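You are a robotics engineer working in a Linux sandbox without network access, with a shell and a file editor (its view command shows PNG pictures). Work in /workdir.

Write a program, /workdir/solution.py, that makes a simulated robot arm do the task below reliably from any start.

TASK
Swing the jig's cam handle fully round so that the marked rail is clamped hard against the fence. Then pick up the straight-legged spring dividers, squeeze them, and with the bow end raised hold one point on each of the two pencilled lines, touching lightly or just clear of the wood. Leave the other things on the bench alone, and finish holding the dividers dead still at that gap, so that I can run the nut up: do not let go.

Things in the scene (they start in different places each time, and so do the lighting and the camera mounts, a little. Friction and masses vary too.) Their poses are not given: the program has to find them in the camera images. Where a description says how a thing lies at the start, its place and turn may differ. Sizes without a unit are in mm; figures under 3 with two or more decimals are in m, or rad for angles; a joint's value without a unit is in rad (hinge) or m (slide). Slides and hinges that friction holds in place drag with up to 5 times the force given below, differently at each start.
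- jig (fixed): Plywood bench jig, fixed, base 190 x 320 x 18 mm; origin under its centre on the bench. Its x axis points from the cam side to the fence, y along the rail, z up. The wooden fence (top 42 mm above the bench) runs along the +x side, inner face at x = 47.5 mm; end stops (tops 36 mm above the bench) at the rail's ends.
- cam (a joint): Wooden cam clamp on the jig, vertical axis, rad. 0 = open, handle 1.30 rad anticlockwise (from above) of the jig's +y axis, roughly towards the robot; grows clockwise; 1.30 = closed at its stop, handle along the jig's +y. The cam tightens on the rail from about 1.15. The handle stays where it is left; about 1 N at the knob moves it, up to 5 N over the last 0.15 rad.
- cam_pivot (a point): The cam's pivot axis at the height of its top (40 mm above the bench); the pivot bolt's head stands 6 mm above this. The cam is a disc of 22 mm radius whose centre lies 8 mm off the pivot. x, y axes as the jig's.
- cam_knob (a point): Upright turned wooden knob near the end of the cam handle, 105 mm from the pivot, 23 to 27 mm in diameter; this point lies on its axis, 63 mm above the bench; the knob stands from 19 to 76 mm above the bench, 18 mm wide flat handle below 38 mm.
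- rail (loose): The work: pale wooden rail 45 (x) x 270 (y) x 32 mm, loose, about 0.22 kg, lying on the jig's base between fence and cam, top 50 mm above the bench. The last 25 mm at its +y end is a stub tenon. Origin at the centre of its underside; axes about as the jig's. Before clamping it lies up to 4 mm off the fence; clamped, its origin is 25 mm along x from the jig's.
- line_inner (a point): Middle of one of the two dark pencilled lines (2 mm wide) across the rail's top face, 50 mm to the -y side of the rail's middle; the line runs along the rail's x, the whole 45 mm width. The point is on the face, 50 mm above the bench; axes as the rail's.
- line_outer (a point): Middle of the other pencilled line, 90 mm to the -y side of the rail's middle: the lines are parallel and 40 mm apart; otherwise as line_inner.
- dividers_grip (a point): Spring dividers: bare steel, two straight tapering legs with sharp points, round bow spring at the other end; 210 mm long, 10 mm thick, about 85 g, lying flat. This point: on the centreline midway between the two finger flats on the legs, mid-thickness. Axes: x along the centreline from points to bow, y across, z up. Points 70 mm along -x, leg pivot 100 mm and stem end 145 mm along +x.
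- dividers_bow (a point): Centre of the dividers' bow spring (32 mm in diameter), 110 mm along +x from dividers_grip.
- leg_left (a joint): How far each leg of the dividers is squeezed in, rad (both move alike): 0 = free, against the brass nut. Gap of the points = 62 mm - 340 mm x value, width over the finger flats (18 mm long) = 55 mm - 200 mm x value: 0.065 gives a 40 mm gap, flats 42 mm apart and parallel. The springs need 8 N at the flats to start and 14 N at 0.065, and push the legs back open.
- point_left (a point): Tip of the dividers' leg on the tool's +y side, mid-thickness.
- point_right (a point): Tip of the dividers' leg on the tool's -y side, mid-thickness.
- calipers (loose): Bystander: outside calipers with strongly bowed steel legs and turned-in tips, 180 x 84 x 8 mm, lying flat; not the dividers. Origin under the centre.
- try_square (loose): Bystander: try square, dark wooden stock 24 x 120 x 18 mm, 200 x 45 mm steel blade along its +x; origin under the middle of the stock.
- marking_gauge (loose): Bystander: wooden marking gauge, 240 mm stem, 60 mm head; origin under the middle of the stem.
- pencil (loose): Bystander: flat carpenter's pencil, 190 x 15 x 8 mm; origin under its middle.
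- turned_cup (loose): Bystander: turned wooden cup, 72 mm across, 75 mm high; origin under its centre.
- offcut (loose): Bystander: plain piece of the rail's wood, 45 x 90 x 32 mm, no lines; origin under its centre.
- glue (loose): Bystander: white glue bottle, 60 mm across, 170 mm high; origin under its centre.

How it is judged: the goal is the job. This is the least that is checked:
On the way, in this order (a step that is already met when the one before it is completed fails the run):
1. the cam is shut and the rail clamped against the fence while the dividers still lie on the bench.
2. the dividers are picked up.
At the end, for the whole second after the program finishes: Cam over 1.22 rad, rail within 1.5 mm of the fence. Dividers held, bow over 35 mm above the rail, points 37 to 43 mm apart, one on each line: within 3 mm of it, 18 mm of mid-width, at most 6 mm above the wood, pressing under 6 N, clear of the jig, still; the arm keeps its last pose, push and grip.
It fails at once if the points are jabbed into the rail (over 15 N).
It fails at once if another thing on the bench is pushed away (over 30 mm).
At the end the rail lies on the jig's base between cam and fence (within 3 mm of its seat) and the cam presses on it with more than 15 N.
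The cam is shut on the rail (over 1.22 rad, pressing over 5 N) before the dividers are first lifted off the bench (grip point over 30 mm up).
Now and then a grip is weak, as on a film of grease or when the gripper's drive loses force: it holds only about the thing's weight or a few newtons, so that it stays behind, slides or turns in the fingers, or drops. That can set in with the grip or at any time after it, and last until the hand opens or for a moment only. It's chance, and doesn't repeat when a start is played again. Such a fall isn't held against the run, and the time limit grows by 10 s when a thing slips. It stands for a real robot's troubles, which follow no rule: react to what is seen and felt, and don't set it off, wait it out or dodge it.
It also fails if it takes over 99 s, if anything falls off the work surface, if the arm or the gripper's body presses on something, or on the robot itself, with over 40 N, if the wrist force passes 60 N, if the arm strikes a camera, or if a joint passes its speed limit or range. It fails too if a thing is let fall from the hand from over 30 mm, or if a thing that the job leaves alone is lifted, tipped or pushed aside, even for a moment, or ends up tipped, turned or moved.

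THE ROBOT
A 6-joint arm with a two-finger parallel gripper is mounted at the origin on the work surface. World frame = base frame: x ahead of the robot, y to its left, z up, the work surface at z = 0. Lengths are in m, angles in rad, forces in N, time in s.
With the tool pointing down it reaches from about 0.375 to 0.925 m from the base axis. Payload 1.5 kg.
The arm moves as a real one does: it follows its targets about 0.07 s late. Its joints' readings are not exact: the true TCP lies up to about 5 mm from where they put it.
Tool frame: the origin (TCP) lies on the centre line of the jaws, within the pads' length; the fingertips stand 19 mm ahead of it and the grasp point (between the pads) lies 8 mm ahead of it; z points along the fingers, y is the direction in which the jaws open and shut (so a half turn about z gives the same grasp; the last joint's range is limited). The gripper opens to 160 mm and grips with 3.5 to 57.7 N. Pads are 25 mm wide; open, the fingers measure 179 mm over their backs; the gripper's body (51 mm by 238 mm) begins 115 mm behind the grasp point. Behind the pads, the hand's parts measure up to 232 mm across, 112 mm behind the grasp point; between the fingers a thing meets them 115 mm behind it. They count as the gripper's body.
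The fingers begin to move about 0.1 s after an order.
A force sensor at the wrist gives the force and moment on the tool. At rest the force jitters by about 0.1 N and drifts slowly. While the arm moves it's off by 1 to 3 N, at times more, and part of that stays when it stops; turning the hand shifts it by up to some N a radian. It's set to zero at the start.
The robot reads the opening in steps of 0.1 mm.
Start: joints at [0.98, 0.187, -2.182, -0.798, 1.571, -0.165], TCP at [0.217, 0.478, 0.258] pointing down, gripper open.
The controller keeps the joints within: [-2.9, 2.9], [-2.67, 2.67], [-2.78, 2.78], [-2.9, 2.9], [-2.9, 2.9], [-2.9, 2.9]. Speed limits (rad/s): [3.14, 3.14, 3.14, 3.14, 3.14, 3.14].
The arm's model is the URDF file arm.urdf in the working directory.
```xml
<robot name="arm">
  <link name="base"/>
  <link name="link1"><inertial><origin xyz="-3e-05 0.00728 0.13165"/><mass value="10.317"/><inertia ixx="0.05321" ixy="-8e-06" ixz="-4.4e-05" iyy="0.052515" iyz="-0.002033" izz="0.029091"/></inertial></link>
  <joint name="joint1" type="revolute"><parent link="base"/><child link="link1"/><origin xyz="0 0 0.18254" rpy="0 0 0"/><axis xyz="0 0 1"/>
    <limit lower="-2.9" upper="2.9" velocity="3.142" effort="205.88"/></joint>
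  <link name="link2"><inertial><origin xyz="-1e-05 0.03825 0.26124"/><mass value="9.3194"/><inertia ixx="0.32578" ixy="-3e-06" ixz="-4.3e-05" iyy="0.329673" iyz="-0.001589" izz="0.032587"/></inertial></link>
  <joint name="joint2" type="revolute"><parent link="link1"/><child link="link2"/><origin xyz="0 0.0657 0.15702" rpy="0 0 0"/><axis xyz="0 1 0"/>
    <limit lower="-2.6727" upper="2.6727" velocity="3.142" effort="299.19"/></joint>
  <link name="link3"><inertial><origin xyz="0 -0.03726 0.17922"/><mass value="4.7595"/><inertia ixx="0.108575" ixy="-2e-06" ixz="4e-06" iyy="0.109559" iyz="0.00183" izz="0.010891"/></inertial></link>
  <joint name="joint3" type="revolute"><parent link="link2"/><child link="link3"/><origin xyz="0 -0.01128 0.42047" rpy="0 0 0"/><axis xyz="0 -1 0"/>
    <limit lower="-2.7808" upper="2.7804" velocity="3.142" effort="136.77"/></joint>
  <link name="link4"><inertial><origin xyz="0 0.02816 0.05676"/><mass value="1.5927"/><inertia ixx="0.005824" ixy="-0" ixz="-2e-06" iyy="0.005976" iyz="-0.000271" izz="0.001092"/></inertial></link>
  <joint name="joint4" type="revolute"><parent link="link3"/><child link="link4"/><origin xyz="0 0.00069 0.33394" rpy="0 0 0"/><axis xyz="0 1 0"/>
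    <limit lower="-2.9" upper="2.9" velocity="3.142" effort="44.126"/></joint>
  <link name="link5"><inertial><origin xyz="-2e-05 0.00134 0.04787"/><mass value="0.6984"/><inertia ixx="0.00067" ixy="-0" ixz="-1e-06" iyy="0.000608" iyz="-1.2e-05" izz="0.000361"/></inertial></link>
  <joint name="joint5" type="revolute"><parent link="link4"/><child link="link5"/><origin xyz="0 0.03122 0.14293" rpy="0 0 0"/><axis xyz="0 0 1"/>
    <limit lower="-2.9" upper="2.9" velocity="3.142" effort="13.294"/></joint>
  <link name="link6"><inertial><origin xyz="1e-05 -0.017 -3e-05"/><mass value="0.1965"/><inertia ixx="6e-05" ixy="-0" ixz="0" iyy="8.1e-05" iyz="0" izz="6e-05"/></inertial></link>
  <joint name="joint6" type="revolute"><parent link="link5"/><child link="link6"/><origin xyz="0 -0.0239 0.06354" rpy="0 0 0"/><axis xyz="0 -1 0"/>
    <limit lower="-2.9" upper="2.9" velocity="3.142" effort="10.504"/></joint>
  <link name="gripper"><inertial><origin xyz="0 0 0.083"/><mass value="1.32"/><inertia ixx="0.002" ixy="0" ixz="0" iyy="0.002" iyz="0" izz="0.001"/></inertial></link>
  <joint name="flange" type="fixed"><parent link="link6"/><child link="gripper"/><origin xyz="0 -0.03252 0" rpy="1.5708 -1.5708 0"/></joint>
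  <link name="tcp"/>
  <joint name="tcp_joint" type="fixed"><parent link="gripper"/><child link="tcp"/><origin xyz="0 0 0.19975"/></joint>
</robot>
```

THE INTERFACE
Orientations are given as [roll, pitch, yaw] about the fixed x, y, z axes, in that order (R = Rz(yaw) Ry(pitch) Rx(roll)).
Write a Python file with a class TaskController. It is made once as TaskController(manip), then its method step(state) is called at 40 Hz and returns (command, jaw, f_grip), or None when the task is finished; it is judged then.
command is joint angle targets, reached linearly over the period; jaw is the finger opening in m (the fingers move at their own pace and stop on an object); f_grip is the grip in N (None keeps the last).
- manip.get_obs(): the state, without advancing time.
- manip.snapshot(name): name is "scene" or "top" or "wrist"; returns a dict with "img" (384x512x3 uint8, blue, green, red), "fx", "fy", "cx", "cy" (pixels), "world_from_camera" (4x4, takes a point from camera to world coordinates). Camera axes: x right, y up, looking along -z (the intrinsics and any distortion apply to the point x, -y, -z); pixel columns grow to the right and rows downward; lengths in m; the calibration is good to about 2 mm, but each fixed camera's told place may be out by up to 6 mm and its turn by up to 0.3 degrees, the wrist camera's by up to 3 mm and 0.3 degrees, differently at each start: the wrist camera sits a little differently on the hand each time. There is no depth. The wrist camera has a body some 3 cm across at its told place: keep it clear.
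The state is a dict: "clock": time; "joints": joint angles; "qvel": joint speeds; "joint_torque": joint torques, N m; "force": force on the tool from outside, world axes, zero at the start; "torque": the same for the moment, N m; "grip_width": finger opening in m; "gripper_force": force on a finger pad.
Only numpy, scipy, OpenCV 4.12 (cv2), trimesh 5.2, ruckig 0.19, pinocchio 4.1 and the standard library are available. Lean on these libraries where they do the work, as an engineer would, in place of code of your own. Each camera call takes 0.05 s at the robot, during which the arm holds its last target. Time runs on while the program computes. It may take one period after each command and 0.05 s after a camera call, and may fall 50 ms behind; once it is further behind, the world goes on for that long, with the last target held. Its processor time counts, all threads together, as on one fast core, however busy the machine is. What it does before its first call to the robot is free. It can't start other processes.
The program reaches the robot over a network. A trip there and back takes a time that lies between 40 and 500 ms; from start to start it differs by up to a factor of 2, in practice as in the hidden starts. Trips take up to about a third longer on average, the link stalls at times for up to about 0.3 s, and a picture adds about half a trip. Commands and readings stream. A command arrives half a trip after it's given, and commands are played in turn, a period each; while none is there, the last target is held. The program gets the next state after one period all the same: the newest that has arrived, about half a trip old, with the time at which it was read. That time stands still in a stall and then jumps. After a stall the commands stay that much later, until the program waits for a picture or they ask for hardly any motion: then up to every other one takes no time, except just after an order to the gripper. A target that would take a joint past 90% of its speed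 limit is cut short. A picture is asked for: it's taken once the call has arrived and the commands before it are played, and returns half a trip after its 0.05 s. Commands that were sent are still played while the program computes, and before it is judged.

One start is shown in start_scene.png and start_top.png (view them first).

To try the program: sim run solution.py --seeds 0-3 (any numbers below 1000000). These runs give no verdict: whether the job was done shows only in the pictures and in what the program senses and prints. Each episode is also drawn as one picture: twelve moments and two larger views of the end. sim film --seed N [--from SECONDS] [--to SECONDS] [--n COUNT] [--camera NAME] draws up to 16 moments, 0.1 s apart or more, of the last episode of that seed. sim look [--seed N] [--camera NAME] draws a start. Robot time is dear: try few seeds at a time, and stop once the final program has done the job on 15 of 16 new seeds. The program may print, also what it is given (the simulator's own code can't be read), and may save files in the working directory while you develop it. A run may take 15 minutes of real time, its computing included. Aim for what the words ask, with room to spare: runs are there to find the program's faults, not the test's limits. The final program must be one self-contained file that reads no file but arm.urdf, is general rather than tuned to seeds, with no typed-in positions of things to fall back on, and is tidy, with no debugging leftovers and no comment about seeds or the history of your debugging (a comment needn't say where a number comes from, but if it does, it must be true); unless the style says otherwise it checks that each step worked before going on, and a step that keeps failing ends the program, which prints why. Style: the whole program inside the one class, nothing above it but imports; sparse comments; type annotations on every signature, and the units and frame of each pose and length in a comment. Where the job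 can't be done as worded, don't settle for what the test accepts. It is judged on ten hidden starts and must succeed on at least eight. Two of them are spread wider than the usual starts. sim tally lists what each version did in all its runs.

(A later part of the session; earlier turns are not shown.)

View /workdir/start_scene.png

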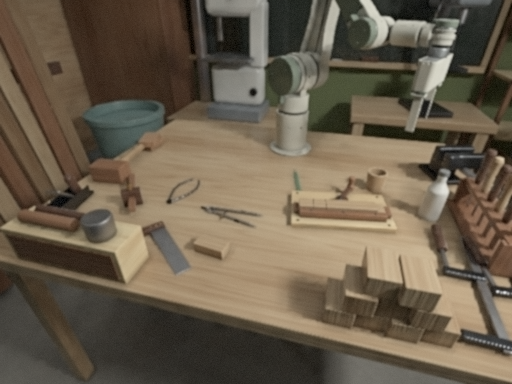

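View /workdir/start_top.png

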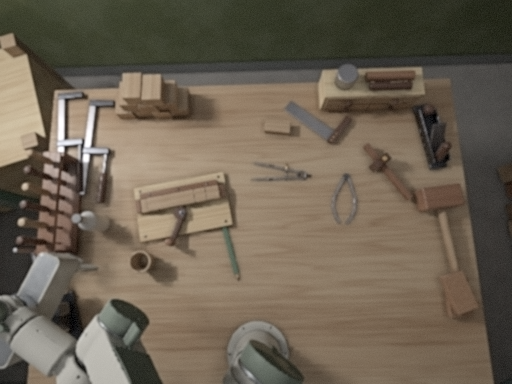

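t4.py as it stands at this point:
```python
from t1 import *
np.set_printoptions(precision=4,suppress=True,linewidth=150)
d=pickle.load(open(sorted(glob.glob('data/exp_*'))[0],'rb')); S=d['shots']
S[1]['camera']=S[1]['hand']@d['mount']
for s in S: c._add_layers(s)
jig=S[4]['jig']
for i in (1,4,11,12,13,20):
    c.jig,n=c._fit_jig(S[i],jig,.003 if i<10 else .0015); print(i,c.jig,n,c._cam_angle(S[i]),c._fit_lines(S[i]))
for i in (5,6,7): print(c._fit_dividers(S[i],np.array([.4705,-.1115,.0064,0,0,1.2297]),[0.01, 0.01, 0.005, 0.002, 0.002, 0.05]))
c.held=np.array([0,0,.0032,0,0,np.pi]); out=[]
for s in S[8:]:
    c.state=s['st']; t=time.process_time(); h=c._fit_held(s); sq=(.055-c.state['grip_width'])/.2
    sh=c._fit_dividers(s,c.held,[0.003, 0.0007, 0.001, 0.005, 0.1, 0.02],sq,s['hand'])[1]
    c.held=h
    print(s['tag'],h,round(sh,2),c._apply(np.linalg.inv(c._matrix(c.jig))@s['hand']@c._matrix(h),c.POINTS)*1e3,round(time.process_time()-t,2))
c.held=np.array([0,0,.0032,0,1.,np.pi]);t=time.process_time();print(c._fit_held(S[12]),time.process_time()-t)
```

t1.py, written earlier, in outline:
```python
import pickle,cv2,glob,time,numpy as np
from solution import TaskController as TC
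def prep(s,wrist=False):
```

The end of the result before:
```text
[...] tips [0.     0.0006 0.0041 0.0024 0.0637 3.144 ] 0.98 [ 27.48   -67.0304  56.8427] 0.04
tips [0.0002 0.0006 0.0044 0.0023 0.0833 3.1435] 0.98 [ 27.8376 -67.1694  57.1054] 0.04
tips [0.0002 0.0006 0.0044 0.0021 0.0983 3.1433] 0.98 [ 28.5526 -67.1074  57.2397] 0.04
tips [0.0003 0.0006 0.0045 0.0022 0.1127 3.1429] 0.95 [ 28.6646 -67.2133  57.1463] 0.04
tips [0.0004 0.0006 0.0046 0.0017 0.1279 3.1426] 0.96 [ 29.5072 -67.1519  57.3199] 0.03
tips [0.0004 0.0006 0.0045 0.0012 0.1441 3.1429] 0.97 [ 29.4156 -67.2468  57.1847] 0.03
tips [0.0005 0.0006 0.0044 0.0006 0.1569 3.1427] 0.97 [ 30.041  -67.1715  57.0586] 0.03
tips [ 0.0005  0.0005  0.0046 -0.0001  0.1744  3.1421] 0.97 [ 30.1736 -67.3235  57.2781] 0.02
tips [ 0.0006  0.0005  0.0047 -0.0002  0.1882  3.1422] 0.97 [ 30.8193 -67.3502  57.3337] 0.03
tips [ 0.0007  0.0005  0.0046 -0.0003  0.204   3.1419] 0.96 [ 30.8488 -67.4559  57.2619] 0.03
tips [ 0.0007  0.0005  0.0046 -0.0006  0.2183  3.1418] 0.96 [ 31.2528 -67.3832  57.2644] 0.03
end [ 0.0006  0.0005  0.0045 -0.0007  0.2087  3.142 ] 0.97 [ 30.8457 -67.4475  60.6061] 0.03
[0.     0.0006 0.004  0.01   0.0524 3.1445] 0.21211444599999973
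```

```bash
cd /workdir; cat >> t4.py <<'E'
c.held=np.array([0,0,.0032,0,0,np.pi]); out=[]
for i,s in enumerate(S[8:20]):
    p=s['luma'][325:360,242:254].mean(1); w=np.clip(np.median(p)*.8-p,0,None); print(s['tag'],325+(w*np.arange(35)).sum()/w.sum(), c._pose(s['hand']))
    c.state=s['st']; c.held=c._fit_held(s); sq=(.055-c.state['grip_width'])/.2
    if i in (0,3,4,9): out.append(draw(s,c._placed(s['hand']@c._matrix(c.held),c._dividers(sq)),k=4)[300:,740:1260])
cv2.imwrite('m.png',np.hstack(out))
E
python t4.py | tail -12
```

View /workdir/m.png

```text
close 335.9690578786586 [ 0.4701 -0.1121  0.0032  0.0003 -0.0005 -1.9117]
lift 342.3503412026155 [ 0.4697 -0.1119  0.033  -0.0007 -0.0005 -1.9117]
carry 342.88356296114347 [0.5367 0.2262 0.1242 0.0006 0.4305 0.0023]
hover 342.66846066338553 [0.5372 0.2267 0.099  0.0007 0.4296 0.0029]
hover 340.10208751377854 [0.5369 0.2266 0.0809 0.0006 0.43   0.0029]
tips 340.0873083929674 [0.537  0.2267 0.0815 0.0007 0.4296 0.0028]
tips 340.06815691361885 [0.5373 0.2268 0.081  0.0009 0.4291 0.0029]
tips 340.1459879165933 [0.537  0.2267 0.0794 0.0007 0.4298 0.0028]
tips 340.1381634171971 [0.5371 0.2267 0.0786 0.0008 0.4295 0.0028]
tips 339.686421858435 [0.5372 0.2268 0.0775 0.0009 0.4293 0.0028]
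tips 338.3427210165023 [0.5369 0.2267 0.0764 0.0007 0.43   0.0027]
tips 337.4102250993802 [0.5372 0.2267 0.0754 0.0009 0.4295 0.0028]
```

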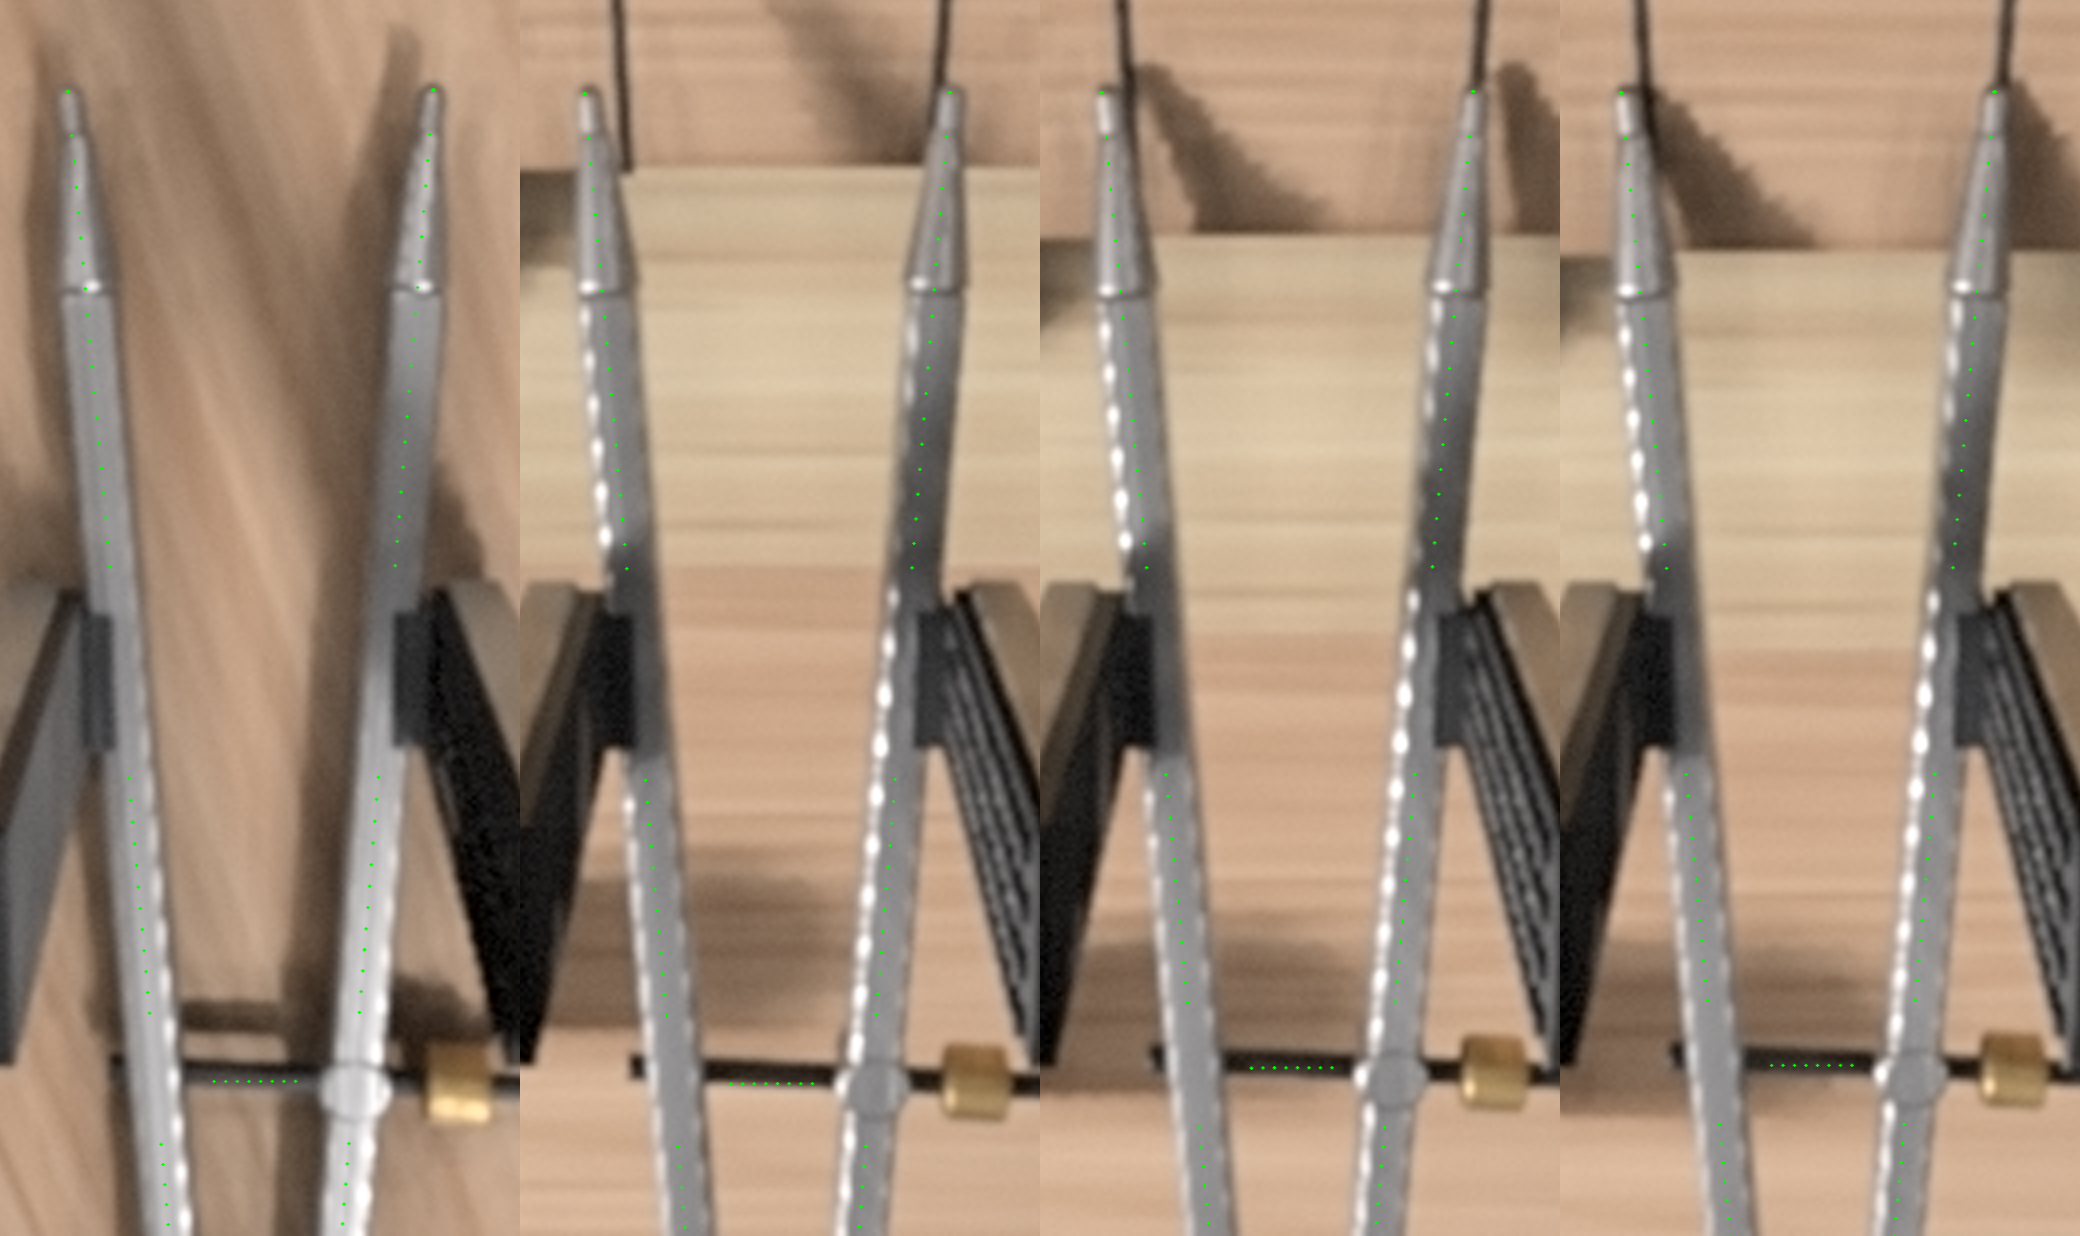

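```bash
cd /workdir; cat > t5.py <<'E'
from t1 import *
np.set_printoptions(precision=2,suppress=True,linewidth=150)
d=pickle.load(open(sorted(glob.glob('data/exp_*'))[0],'rb')); S=d['shots']
I=[cv2.resize(S[i]['img'][60:150,185:325],None,fx=5,fy=5,interpolation=cv2.INTER_CUBIC) for i in (12,15,17,19,27,28)]
cv2.imwrite('m.png',np.vstack([np.hstack(I[:3]),np.hstack(I[3:])]))
for l in [l for l in d['log'] if l['tag']=='hover'][-50::2]: print('%.2f'%l['clock'],l['target'][2]*1e3,c._hand(l['joints'])[:3,3]*1e3,l['force'])
for i in (13,19,27):
    s=S[i]; c._add_layers(s); c.jig,n=c._fit_jig(s,S[4]['jig'],.004)
    lines = np.vstack([c._stroke([0.006, y, 0], [0.02, y, 0], 0.001, 20) for y in (-0.02, 0.02)])
    p,f,_=c._fit(s,-np.log(s['luma']),lambda p:c._placed(c._matrix(c.jig)@c._matrix([.025,p[0],p[1],0,0,0]),lines),np.array([-.069,.05]),[.01,.02],(5,3,2),.08); print(c.jig*1e3,p*1e3,f.mean())
E
python t5.py
```

View /workdir/m.png

```text
37.65 113.55042908649368 [537.02 226.52 124.44] [ 0.36 -0.76 -0.93]
37.70 107.42855439004711 [537.03 226.55 124.45] [ 0.37 -0.8  -1.17]
37.73 102.53927191436162 [537.04 226.57 124.45] [ 0.32 -0.68 -0.99]
37.78 99.9729517008796 [537.12 226.61 124.37] [-0.27 -0.95 -0.68]
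37.85 99.49255678407017 [539.14 227.22 122.59] [-0.15 -0.46  1.35]
37.90 99.49255678407017 [540.18 227.43 118.19] [ 0.81 -0.65  2.45]
37.95 99.49255678407017 [538.76 226.96 111.38] [ 1.51 -0.92  0.55]
37.99 99.49255678407017 [536.97 226.63 105.17] [ 1.    0.26 -2.01]
38.05 99.49255678407017 [534.25 226.03  98.09] [-0.53 -0.48 -3.96]
38.41 99.41978947671566 [537.31 226.75  99.58] [ 0.64 -0.49 -1.05]
38.47 97.97549659150187 [537.33 226.67  99.57] [ 0.66 -0.47 -1.17]
38.52 94.25074125595052 [537.28 226.73  99.56] [ 0.48 -0.35 -1.16]
38.57 89.19959449520282 [537.28 226.76  99.57] [ 0.62 -0.11 -1.1 ]
38.62 84.61384823452403 [537.32 226.7   99.58] [ 0.46 -0.36 -1.21]
38.67 82.006054099138 [537.31 226.7   99.57] [ 0.41 -0.29 -1.37]
38.72 81.49256221406199 [537.58 226.82  99.44] [-0.35 -0.55 -0.87]
38.76 81.49256221406199 [539.08 227.26  98.45] [ 0.93 -0.3   0.72]
38.82 81.49256221406199 [540.48 227.46  93.9 ] [1.21 0.94 1.05]
38.87 81.49256221406199 [538.83 226.94  87.42] [ 0.4  -0.   -0.85]
38.92 81.49256221406199 [535.54 226.24  81.31] [ 0.03 -0.57 -2.68]
39.27 81.49256221406199 [537.13 226.66  81.38] [ 0.22 -0.12 -1.17]
39.33 81.49256221406199 [537.07 226.67  81.38] [ 0.06  0.07 -1.1 ]
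39.38 81.49256221406199 [537.06 226.7   81.39] [ 0.21 -0.   -1.26]
39.43 81.49256221406199 [537.11 226.68  81.42] [ 0.27 -0.21 -1.09]
39.48 81.49256221406199 [537.12 226.66  81.43] [ 0.15 -0.15 -1.11]
[576.8  294.54  -0.75   1.64  -1.34   0.8 ] [-68.55  51.73] 1.0
[576.75 294.52  -0.77   1.68  -1.4    0.79] [-68.58  51.76] 1.0
[576.78 294.38  -0.75   1.71  -1.28   0.63] [-68.48  51.69] 1.0
```

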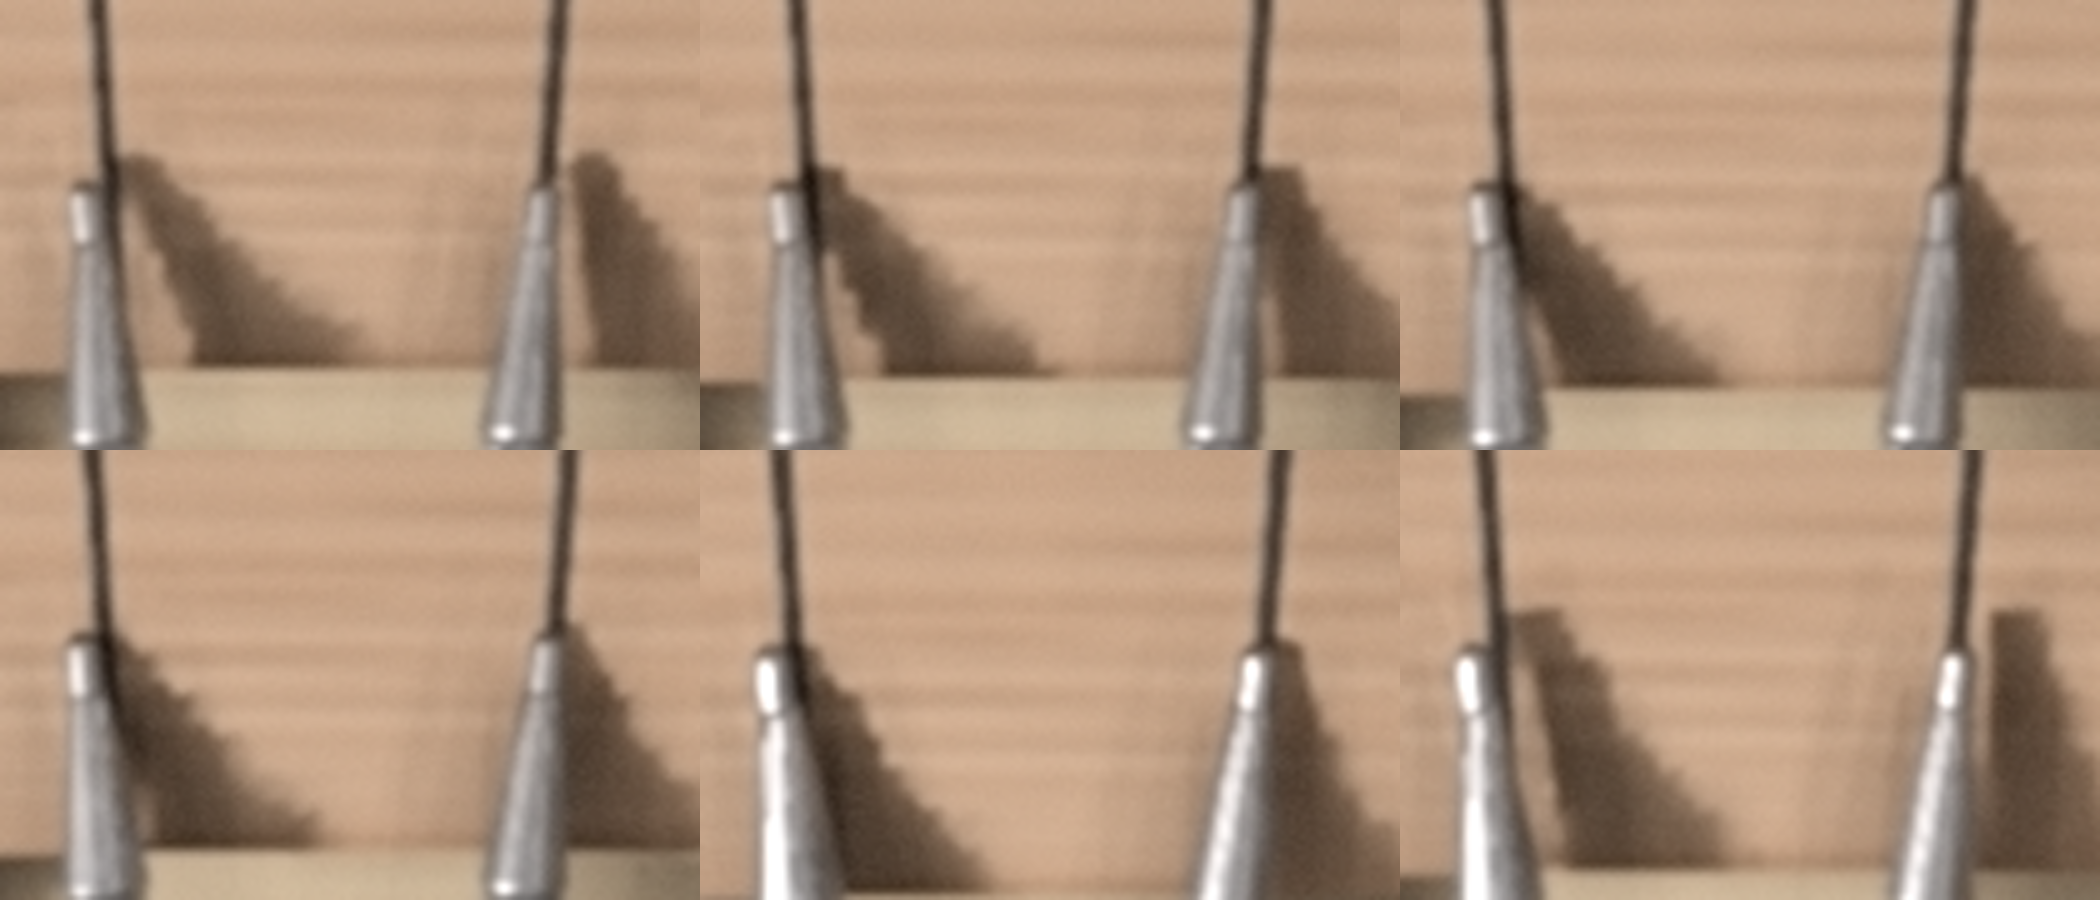

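```bash
cd /workdir; cat > t6.py <<'E'
from t1 import *
np.set_printoptions(precision=5,suppress=True,linewidth=150)
d=pickle.load(open(sorted(glob.glob('data/exp_*'))[0],'rb')); S=d['shots']
st2=[pickle.load(open(f,'rb')) for f in sorted(glob.glob('data/start*'))]
for s in [S[i] for i in (1,4,5,7,12,20)]+[t[k] for k in ('wrist','top') for t in st2]:
    b,g,r=cv2.split(s['img'].astype(np.float32)); Y=.114*b+.587*g+.299*r
    V,U=np.mgrid[:384,:512].astype(np.float32); res=[]
    for sg in (1,1.4,1.8,2.2,2.8):
        L=cv2.GaussianBlur(Y,(0,0),sg); gy,gx=np.gradient(L)
        hp=lambda a:(a-cv2.GaussianBlur(a,(0,0),4))[8:-8,8:-8].ravel()
        A=np.stack([hp(gx*(U-256)+gy*(V-192)),hp(gx),hp(gy),hp(L)],1); y=hp(r-b)
        w=np.ones(len(y))
        for _ in range(6):
            k=np.linalg.lstsq(A*w[:,None],y*w,rcond=None)[0]; e=y-A@k; w=1/np.sqrt(1+(e/1.5)**2)
        res.append((np.abs(e).mean(),sg,k))
    print(min(res,key=lambda a:a[0]))
E
python t6.py
```

```text
(np.float64(1.0709003350467756), 2.2, array([ 0.00035,  0.02323, -0.04996,  0.21046]))
(np.float64(1.0364077764561368), 2.2, array([ 0.00031,  0.02535, -0.04061,  0.18927]))
(np.float64(1.1939640111289798), 2.8, array([ 0.00024, -0.35745, -0.41667,  0.09349]))
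(np.float64(1.2244654394529944), 2.8, array([-0.00011, -0.19713, -0.11647,  0.05956]))
(np.float64(1.5705064283478558), 2.8, array([-0.00068,  0.34088,  0.04343,  0.28779]))
(np.float64(1.5904223727934088), 2.8, array([-0.00065,  0.34157,  0.04504,  0.27956]))
(np.float64(0.9147486683475248), 2.8, array([-0.00002,  0.08843,  0.11303,  0.11717]))
(np.float64(0.7950501768656003), 2.8, array([-0.00011, -0.1765 ,  0.22973,  0.18994]))
(np.float64(1.4924600818840759), 2.2, array([ 0.00022,  0.0321 , -0.03824,  0.18612]))
(np.float64(1.509476279787978), 2.8, array([ 0.00045,  0.08919, -0.09296,  0.2494 ]))
```

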